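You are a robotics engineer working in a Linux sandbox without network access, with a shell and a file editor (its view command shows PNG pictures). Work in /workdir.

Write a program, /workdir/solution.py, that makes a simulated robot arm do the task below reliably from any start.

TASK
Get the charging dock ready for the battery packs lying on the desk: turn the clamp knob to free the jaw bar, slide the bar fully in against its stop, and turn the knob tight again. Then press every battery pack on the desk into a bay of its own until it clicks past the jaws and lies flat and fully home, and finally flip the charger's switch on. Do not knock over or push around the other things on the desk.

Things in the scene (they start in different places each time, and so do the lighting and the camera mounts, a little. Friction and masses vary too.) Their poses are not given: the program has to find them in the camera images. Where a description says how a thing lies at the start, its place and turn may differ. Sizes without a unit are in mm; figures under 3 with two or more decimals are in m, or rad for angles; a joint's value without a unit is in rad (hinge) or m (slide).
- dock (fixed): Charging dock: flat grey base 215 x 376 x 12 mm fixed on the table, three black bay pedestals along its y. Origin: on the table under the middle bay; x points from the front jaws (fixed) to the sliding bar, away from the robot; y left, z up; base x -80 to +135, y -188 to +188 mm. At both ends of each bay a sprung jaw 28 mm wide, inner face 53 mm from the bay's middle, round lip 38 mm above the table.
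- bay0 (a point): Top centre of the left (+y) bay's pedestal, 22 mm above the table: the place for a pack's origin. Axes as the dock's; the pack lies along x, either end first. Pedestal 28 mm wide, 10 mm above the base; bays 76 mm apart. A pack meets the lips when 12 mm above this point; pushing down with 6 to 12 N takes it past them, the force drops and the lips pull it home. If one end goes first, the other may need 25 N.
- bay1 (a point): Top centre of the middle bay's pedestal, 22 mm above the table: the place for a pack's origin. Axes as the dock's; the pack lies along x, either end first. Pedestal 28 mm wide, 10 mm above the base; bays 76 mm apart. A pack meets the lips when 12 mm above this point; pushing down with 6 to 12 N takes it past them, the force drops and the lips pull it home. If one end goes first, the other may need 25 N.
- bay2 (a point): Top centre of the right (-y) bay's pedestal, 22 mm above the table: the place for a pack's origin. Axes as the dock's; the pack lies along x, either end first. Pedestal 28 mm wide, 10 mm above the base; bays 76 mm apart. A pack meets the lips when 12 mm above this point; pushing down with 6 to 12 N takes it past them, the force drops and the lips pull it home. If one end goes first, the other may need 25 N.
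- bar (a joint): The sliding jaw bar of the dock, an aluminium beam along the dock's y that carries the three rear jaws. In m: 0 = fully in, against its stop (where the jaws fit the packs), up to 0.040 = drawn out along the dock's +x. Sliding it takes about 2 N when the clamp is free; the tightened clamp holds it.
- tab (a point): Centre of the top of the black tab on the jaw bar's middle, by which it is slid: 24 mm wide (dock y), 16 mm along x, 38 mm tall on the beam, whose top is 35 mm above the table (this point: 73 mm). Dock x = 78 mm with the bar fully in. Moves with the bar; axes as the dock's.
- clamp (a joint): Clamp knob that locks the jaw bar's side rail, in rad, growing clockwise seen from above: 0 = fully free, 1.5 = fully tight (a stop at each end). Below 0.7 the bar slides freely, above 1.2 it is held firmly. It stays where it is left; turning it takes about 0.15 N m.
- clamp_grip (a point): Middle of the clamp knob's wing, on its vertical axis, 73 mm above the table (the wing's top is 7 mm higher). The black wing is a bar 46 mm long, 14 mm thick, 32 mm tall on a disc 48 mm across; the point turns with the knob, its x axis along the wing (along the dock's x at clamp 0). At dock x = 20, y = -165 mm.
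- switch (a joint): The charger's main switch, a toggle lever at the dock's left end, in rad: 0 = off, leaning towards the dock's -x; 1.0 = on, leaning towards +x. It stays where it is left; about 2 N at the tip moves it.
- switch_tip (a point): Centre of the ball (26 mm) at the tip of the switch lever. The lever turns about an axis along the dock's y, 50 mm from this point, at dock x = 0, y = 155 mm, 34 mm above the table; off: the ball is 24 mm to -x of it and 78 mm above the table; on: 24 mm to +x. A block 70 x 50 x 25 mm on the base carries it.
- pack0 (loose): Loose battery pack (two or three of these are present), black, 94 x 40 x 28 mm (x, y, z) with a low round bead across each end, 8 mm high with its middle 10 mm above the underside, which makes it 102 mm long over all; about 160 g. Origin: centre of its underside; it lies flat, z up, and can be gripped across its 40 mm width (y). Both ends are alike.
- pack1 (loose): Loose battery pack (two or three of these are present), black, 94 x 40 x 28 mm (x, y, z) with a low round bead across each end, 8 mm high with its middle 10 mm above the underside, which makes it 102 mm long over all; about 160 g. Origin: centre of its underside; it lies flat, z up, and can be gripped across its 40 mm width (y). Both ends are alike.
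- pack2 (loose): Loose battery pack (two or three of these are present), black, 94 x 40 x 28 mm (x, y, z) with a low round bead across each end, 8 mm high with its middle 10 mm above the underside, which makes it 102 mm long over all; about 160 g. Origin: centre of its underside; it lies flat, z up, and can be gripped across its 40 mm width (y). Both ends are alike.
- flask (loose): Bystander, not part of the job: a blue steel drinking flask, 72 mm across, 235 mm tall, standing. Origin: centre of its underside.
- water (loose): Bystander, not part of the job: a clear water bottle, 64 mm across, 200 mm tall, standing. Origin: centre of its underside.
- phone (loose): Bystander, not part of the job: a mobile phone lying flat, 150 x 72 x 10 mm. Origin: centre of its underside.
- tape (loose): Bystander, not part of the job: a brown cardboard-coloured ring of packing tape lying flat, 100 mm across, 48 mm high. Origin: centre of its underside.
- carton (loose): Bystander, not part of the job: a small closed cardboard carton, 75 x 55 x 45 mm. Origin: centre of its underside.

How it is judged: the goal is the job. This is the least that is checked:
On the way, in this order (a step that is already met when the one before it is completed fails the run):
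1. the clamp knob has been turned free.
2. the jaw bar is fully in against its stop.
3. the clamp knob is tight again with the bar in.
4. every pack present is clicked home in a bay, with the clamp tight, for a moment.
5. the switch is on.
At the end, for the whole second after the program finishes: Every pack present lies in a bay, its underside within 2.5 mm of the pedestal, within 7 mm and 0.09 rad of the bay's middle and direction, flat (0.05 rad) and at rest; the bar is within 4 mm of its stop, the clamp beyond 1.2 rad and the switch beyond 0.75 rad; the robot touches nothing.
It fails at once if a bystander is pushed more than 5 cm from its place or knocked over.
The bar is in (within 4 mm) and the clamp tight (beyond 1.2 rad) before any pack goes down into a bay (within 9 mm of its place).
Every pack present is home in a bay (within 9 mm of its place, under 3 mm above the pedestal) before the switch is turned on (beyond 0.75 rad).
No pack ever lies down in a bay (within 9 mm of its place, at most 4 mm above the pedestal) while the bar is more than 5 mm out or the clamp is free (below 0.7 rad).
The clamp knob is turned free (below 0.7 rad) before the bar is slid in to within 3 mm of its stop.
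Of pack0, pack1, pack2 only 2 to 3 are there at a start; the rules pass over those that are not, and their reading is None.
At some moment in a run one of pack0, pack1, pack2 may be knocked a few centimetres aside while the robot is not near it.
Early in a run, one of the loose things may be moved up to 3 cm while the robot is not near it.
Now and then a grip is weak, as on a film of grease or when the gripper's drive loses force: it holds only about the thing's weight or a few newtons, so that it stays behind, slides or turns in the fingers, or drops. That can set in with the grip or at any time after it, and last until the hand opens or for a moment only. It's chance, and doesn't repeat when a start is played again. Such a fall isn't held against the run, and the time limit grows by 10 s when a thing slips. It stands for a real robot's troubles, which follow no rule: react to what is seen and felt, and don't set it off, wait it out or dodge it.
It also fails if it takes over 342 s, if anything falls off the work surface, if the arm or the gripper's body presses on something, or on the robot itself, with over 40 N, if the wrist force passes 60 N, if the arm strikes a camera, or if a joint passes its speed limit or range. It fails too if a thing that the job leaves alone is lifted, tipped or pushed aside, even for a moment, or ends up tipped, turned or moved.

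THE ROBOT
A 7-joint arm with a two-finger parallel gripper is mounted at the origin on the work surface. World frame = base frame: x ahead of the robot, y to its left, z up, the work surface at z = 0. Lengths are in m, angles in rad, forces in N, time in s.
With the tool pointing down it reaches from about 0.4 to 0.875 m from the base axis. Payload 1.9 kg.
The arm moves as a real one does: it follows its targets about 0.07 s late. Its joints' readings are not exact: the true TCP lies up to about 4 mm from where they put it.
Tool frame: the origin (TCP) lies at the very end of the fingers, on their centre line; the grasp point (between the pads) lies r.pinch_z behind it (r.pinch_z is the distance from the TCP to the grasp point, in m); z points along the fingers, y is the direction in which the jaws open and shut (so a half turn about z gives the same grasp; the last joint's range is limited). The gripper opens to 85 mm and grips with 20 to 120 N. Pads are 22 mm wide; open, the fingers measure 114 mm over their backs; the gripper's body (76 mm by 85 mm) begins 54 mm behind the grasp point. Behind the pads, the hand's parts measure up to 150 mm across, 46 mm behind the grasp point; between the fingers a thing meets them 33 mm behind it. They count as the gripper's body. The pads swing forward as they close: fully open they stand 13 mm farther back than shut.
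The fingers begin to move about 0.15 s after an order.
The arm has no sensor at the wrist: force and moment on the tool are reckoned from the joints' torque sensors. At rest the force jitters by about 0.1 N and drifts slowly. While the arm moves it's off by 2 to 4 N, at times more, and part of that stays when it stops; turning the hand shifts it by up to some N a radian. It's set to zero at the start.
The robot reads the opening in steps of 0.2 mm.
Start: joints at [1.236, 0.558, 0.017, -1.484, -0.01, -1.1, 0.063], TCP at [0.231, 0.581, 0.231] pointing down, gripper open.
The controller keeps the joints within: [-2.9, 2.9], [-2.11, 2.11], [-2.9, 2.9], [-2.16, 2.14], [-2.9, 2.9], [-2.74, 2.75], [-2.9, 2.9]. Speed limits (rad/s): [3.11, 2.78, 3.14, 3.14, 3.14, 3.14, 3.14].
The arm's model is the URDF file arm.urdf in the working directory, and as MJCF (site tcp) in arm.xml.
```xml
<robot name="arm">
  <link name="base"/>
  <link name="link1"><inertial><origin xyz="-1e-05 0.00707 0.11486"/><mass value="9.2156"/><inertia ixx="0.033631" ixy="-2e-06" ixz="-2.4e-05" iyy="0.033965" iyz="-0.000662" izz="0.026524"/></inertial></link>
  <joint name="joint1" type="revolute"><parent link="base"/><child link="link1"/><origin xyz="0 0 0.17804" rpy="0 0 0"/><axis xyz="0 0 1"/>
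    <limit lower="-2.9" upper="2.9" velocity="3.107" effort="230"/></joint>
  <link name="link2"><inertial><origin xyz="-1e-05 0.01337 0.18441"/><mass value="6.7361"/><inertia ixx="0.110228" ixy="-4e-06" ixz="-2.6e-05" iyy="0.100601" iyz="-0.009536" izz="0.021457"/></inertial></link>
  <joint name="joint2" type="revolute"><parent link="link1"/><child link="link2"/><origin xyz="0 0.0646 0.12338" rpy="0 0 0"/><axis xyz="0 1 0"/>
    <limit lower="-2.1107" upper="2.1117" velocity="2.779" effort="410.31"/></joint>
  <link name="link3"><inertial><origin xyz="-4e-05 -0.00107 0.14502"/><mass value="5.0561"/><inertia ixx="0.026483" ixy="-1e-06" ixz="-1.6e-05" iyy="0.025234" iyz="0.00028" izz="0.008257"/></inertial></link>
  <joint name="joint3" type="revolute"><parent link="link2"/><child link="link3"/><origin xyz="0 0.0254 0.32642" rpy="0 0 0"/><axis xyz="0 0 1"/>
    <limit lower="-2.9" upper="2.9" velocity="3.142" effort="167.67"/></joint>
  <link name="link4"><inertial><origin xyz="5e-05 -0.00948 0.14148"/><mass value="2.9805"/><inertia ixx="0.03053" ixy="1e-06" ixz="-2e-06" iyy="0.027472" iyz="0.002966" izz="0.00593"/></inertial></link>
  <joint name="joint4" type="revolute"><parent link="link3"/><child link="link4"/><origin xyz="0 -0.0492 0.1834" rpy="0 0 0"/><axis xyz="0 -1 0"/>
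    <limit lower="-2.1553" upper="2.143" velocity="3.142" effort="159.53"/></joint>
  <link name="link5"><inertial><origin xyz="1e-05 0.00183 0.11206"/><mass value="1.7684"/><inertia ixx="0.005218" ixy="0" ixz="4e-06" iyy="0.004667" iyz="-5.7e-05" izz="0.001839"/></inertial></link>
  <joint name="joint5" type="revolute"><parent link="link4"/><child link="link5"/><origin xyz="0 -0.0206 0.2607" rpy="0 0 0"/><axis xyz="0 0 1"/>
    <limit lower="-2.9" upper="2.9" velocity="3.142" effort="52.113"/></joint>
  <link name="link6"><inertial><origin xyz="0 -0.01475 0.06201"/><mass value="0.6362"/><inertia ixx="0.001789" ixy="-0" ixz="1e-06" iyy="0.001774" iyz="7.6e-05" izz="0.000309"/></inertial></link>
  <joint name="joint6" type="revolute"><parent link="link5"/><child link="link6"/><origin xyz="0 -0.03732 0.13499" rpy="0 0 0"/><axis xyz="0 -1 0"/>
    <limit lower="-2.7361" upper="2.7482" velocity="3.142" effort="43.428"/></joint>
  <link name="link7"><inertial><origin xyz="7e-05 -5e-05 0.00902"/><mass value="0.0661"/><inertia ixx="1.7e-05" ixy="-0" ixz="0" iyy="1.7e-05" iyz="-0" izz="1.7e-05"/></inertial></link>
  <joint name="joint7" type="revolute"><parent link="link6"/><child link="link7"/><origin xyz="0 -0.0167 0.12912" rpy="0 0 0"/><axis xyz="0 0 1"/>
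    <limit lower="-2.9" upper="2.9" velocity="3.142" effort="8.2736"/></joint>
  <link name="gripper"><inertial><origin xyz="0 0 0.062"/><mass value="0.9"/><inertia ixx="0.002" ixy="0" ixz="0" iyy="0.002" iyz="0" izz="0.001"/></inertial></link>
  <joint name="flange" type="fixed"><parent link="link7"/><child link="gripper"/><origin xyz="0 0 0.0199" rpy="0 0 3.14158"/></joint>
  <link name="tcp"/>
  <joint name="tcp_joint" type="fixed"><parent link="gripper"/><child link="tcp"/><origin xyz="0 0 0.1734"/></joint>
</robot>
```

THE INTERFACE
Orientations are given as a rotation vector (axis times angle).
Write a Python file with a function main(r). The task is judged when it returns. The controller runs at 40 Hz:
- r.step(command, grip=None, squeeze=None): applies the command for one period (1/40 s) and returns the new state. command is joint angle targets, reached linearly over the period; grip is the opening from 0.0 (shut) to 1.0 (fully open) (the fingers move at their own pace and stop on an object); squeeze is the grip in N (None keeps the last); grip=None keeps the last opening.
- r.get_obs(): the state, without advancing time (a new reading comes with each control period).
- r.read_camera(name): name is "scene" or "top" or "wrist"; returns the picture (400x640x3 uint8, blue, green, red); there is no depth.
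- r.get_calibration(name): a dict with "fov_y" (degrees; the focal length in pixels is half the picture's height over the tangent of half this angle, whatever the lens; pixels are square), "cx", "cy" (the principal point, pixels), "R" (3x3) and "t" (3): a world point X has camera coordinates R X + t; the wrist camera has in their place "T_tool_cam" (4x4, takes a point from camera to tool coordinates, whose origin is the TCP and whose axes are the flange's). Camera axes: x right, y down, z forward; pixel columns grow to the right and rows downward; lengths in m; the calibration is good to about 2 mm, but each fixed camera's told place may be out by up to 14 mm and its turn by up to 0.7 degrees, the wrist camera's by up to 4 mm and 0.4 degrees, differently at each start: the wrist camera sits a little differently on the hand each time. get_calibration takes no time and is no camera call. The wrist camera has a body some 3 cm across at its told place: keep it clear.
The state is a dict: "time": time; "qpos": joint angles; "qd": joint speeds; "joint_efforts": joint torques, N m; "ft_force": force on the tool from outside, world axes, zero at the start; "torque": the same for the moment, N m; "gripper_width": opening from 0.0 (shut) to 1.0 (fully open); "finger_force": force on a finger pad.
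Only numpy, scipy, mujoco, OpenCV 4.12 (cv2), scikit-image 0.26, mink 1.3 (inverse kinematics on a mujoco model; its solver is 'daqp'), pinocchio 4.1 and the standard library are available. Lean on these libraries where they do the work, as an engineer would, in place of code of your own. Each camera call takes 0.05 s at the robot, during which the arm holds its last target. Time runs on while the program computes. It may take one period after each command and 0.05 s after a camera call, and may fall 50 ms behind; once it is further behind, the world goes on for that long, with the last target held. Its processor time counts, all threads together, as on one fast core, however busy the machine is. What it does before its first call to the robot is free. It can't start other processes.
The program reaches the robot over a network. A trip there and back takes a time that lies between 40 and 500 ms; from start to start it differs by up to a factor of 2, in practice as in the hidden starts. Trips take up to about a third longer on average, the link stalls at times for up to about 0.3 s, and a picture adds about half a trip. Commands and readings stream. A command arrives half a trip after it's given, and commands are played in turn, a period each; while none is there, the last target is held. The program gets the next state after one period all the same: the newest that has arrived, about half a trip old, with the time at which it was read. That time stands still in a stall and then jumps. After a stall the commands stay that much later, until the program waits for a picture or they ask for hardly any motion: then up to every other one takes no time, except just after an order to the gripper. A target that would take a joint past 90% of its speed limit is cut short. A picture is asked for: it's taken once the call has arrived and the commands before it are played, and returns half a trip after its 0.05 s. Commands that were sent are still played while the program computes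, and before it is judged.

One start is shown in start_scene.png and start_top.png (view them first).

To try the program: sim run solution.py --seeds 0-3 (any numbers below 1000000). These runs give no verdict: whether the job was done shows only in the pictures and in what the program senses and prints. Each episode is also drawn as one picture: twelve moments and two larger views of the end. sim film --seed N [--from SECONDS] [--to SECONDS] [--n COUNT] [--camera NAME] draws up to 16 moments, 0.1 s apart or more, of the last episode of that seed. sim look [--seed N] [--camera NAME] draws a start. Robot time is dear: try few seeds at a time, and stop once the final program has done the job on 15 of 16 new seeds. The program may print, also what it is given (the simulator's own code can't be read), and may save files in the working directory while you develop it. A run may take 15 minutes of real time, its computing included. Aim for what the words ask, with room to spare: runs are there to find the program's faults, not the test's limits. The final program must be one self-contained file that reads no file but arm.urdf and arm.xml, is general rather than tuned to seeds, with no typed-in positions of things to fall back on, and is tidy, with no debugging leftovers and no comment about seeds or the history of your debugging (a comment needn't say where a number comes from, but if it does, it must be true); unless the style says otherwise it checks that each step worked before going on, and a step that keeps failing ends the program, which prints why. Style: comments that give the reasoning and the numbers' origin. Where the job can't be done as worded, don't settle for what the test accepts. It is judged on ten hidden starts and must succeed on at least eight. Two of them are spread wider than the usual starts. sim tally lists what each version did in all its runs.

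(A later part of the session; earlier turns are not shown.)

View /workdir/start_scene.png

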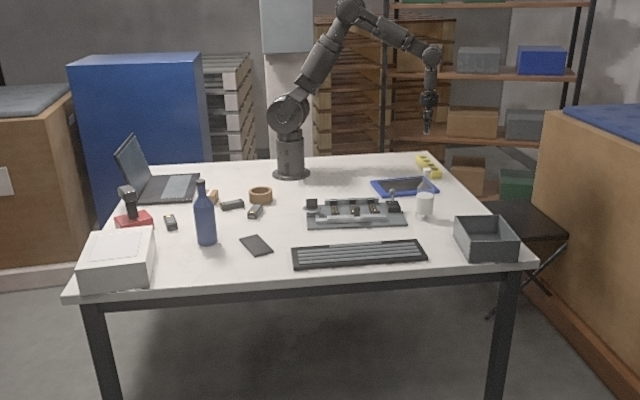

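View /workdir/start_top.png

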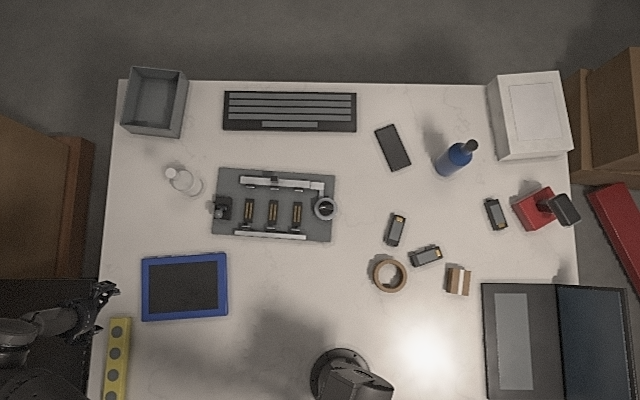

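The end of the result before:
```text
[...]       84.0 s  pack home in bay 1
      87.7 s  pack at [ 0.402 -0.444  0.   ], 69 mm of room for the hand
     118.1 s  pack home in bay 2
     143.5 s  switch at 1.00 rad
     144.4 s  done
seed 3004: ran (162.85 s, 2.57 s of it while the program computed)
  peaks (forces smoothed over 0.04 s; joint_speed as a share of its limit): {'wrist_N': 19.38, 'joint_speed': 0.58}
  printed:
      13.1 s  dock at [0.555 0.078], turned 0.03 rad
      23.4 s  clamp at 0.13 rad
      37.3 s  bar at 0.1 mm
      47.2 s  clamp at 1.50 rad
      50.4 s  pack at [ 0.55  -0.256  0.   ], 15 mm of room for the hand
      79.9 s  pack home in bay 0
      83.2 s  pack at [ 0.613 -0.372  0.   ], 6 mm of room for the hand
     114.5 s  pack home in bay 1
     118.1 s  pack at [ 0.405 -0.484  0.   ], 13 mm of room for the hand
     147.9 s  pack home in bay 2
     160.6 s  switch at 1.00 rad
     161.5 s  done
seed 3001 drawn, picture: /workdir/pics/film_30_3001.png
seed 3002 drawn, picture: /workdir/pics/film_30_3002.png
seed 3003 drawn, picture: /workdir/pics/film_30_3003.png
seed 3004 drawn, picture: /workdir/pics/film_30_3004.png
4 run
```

```bash
cd /workdir && sim film --seed 3001 --camera top --n 4; python -c "
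import cv2
print(cv2.imread('pics/film_30_3001.png').shape)
ims=[cv2.imread(f'pics/film_30_{s}.png')[675:] for s in range(3001,3005)]
cv2.imwrite('pics/ends.png',cv2.vconcat(ims))"; ls -t pics | head -3
```

View /workdir/pics/ends.png

```text
picture: /workdir/pics/part_4_3001.png
(1125, 1200, 3)
ends.png
part_4_3001.png
film_30_3004.png
```

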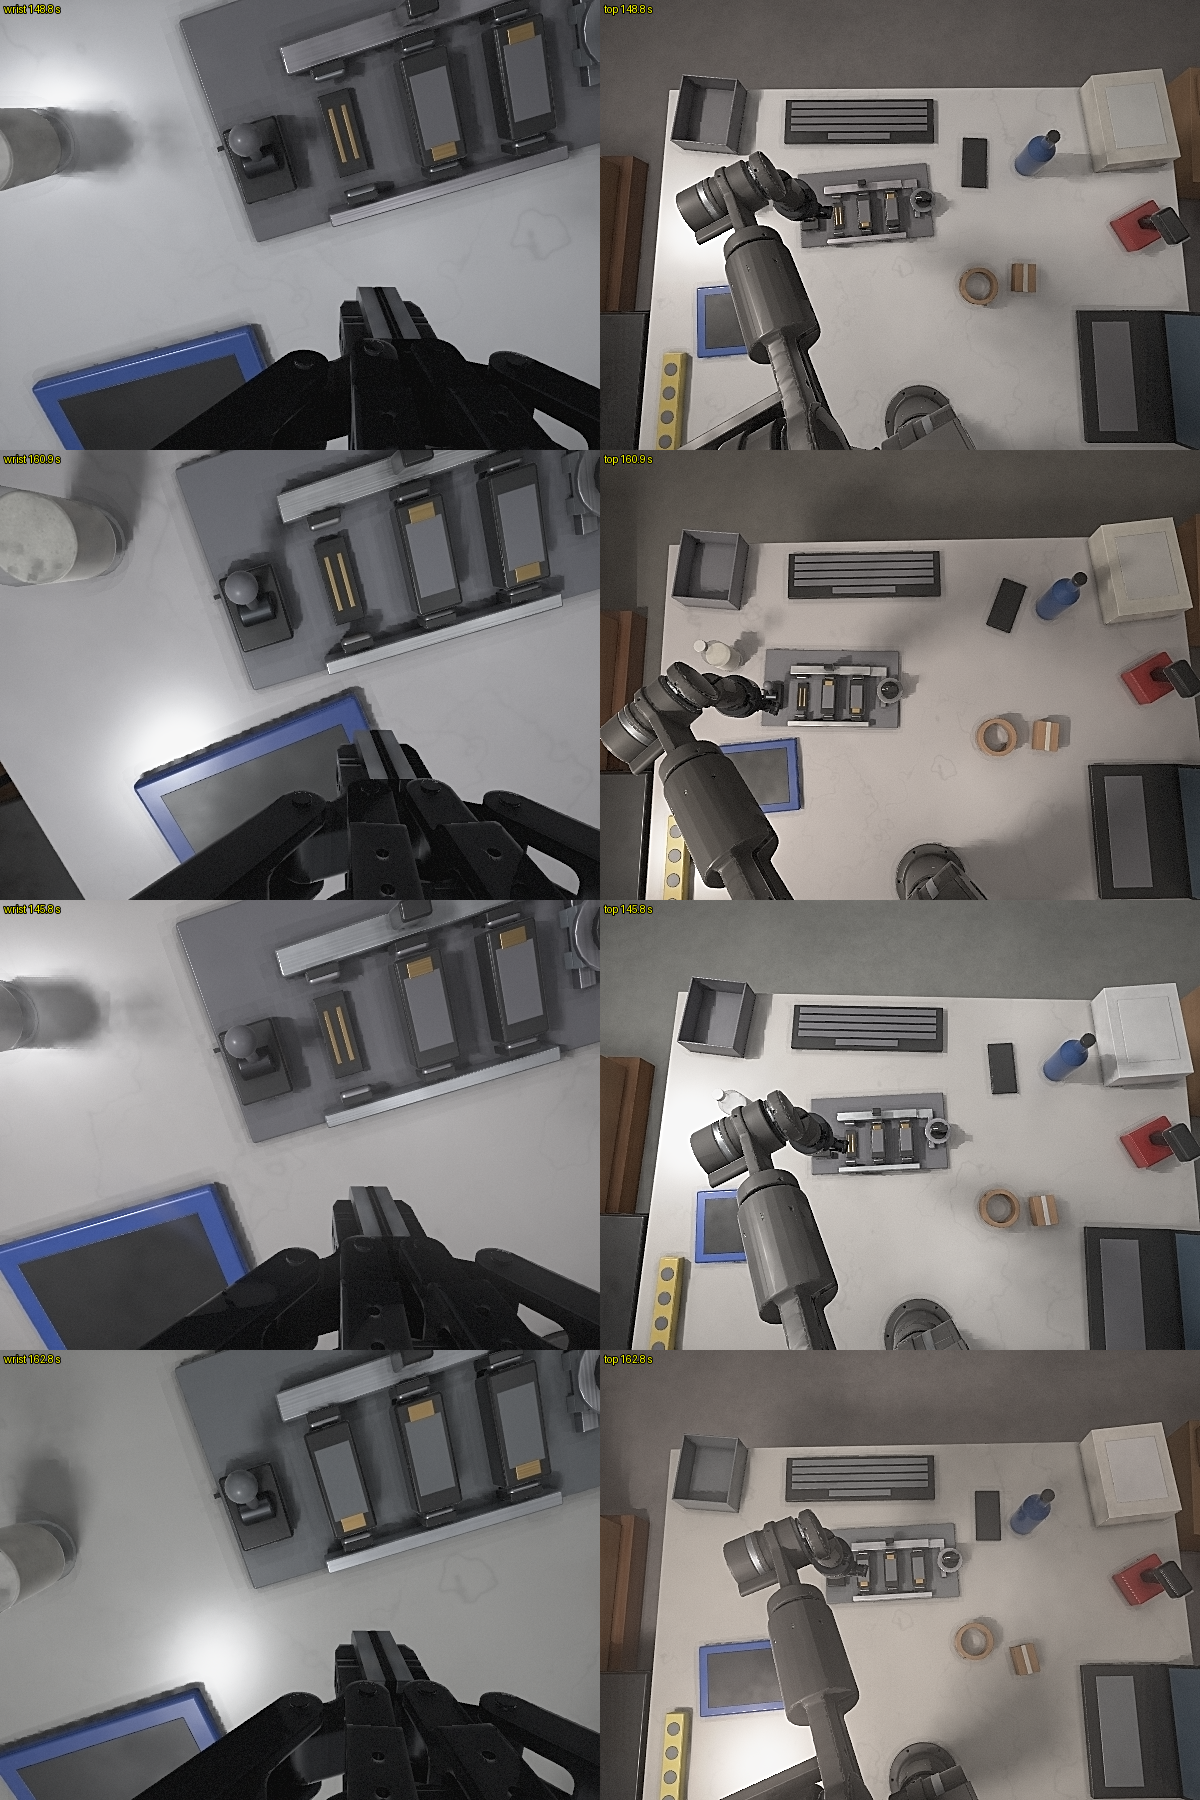

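```bash
cd /workdir && cat > dev/moved.py <<'E'
import sys,subprocess,cv2,numpy as np
out=[]
for s in sys.argv[1:]:
    p=subprocess.run(f'sim film --seed {s} --camera top --from 40 --n 2',shell=True,capture_output=True,text=True).stdout.split()[-1]
    im=cv2.imread(p); print(s,p,im.shape)
    w=im.shape[1]//2
    a,b=[cv2.cvtColor(x,cv2.COLOR_BGR2GRAY) for x in (im[:,:w],im[:,w:2*w])]
    d=np.clip(128+3*(a.astype(int)-b),0,255).astype(np.uint8)
    out.append(cv2.hconcat([np.dstack([a,a,b]),np.dstack([d]*3)]))
cv2.imwrite('pics/moved.png',cv2.vconcat(out))
E
python dev/moved.py 3001 3002 3003 3004
```

View /workdir/pics/moved.png

```text
3001 /workdir/pics/part_5_3001.png (450, 1200, 3)
3002 /workdir/pics/part_6_3002.png (450, 1200, 3)
3003 /workdir/pics/part_7_3003.png (450, 1200, 3)
3004 /workdir/pics/part_8_3004.png (450, 1200, 3)
```

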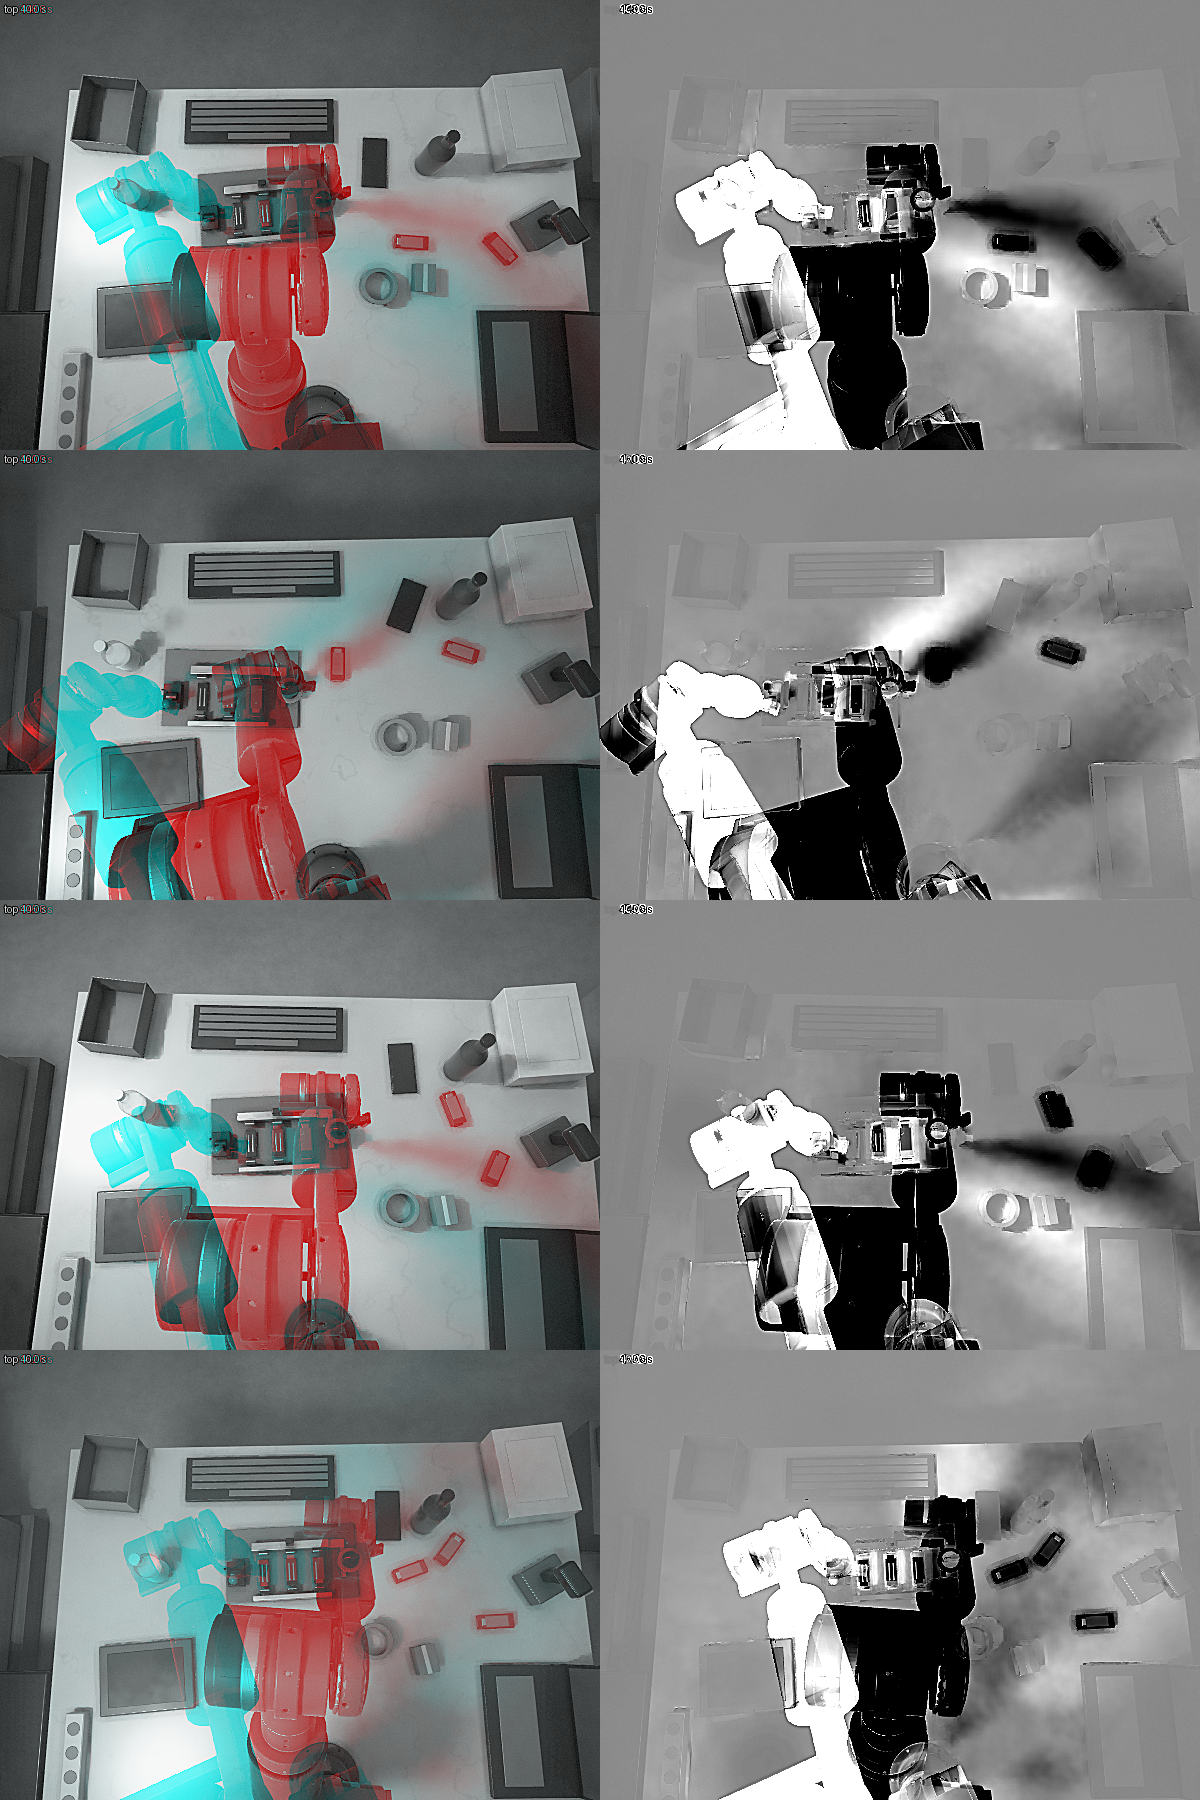

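```bash
cd /workdir && cat > dev/moved.py <<'E'
import sys,subprocess,cv2,glob,os,numpy as np
out=[]
for s in sys.argv[1:]:
    end=cv2.imread(max(glob.glob(f'pics/film_*_{s}.png'),key=os.path.getmtime))[675:]
    p=subprocess.run(f'sim film --seed {s} --camera top --from 40 --n 2',shell=True,capture_output=True,text=True).stdout.split()[-1]
    im=cv2.imread(p); w=im.shape[1]//2
    a,b=[cv2.cvtColor(x,cv2.COLOR_BGR2GRAY) for x in (im[:,:w],im[:,w:2*w])]
    out.append(cv2.hconcat([end,np.dstack([a,a,b])]))
cv2.imwrite('pics/moved.png',cv2.vconcat(out))
E
sim run solution.py --seeds 3005-3008; python dev/moved.py 3005 3006 3007 3008
```

View /workdir/pics/moved.png

```text
seed 3005: ran (19.02 s, 1.17 s of it while the program computed)
  peaks (forces smoothed over 0.04 s; joint_speed as a share of its limit): {'wrist_N': 1.68, 'joint_speed': 0.58}
  printed:
      12.7 s  dock at [0.507 0.282], turned 0.08 rad
      15.5 s  freeing the clamp: the wrist camera does not make out the knob
      16.2 s  freeing the clamp: the wrist camera does not make out the knob
      16.9 s  freeing the clamp: the wrist camera does not make out the knob
      17.7 s  freeing the clamp: the wrist camera does not make out the knob
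      17.7 s  giving up: freeing the clamp went wrong 4 times
seed 3006: ran (205.72 s, 2.72 s of it while the program computed)
  peaks (forces smoothed over 0.04 s; joint_speed as a share of its limit): {'wrist_N': 18.18, 'joint_speed': 0.59}
  printed:
      13.3 s  dock at [0.524 0.209], turned -0.07 rad
      24.0 s  clamp at 0.09 rad
      39.1 s  bar at 0.2 mm
      49.0 s  clamp at 1.53 rad
      52.8 s  pack at [ 0.567 -0.167  0.   ], 91 mm of room for the hand
      85.1 s  pack home in bay 0
      89.0 s  pack at [ 0.394 -0.323  0.   ], 76 mm of room for the hand
     119.4 s  pack home in bay 1
     123.0 s  pack at [ 0.61  -0.338  0.   ], 29 mm of room for the hand
     143.9 s  seating a pack: it is not held firmly, so it was put back
     157.5 s  pack at [ 0.611 -0.337  0.   ], 28 mm of room for the hand
     190.8 s  pack home in bay 2
     203.4 s  switch at 1.00 rad
     204.3 s  done
seed 3007: ran (139.25 s, 2.43 s of it while the program computed)
  peaks (forces smoothed over 0.04 s; joint_speed as a share of its limit): {'wrist_N': 17.42, 'joint_speed': 0.58}
  printed:
      13.5 s  dock at [0.465 0.074], turned 0.06 rad
      23.9 s  clamp at 0.08 rad
      36.3 s  bar at -0.1 mm
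      46.0 s  clamp at 1.47 rad
      49.2 s  pack at [ 0.47  -0.214  0.   ], 47 mm of room for the hand
      79.0 s  pack home in bay 1
      82.0 s  pack at [ 0.492 -0.302  0.   ], 97 mm of room for the hand
     110.7 s  pack home in bay 2
     136.9 s  switch at 1.00 rad
     137.8 s  done
seed 3008: ran (158.21 s, 3.02 s of it while the program computed)
  peaks (forces smoothed over 0.04 s; joint_speed as a share of its limit): {'wrist_N': 34.32, 'joint_speed': 0.58}
  printed:
      13.2 s  dock at [0.447 0.116], turned 0.10 rad
      23.2 s  clamp at 0.15 rad
      34.4 s  bar at -0.0 mm
      44.5 s  clamp at 1.46 rad
      47.8 s  pack at [ 0.527 -0.178  0.   ], 58 mm of room for the hand
      75.2 s  pack home in bay 1
      79.0 s  pack at [ 0.411 -0.366  0.   ], 15 mm of room for the hand
      90.2 s  seating a pack: the hand bumped into something
      99.2 s  pack at [ 0.401 -0.353  0.   ], 9 mm of room for the hand
     131.5 s  pack home in bay 2
     155.9 s  switch at 0.98 rad
     156.8 s  done
seed 3005 drawn, picture: /workdir/pics/film_34_3005.png
seed 3006 drawn, picture: /workdir/pics/film_34_3006.png
seed 3007 drawn, picture: /workdir/pics/film_34_3007.png
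seed 3008 drawn, picture: /workdir/pics/film_34_3008.png
4 run
```

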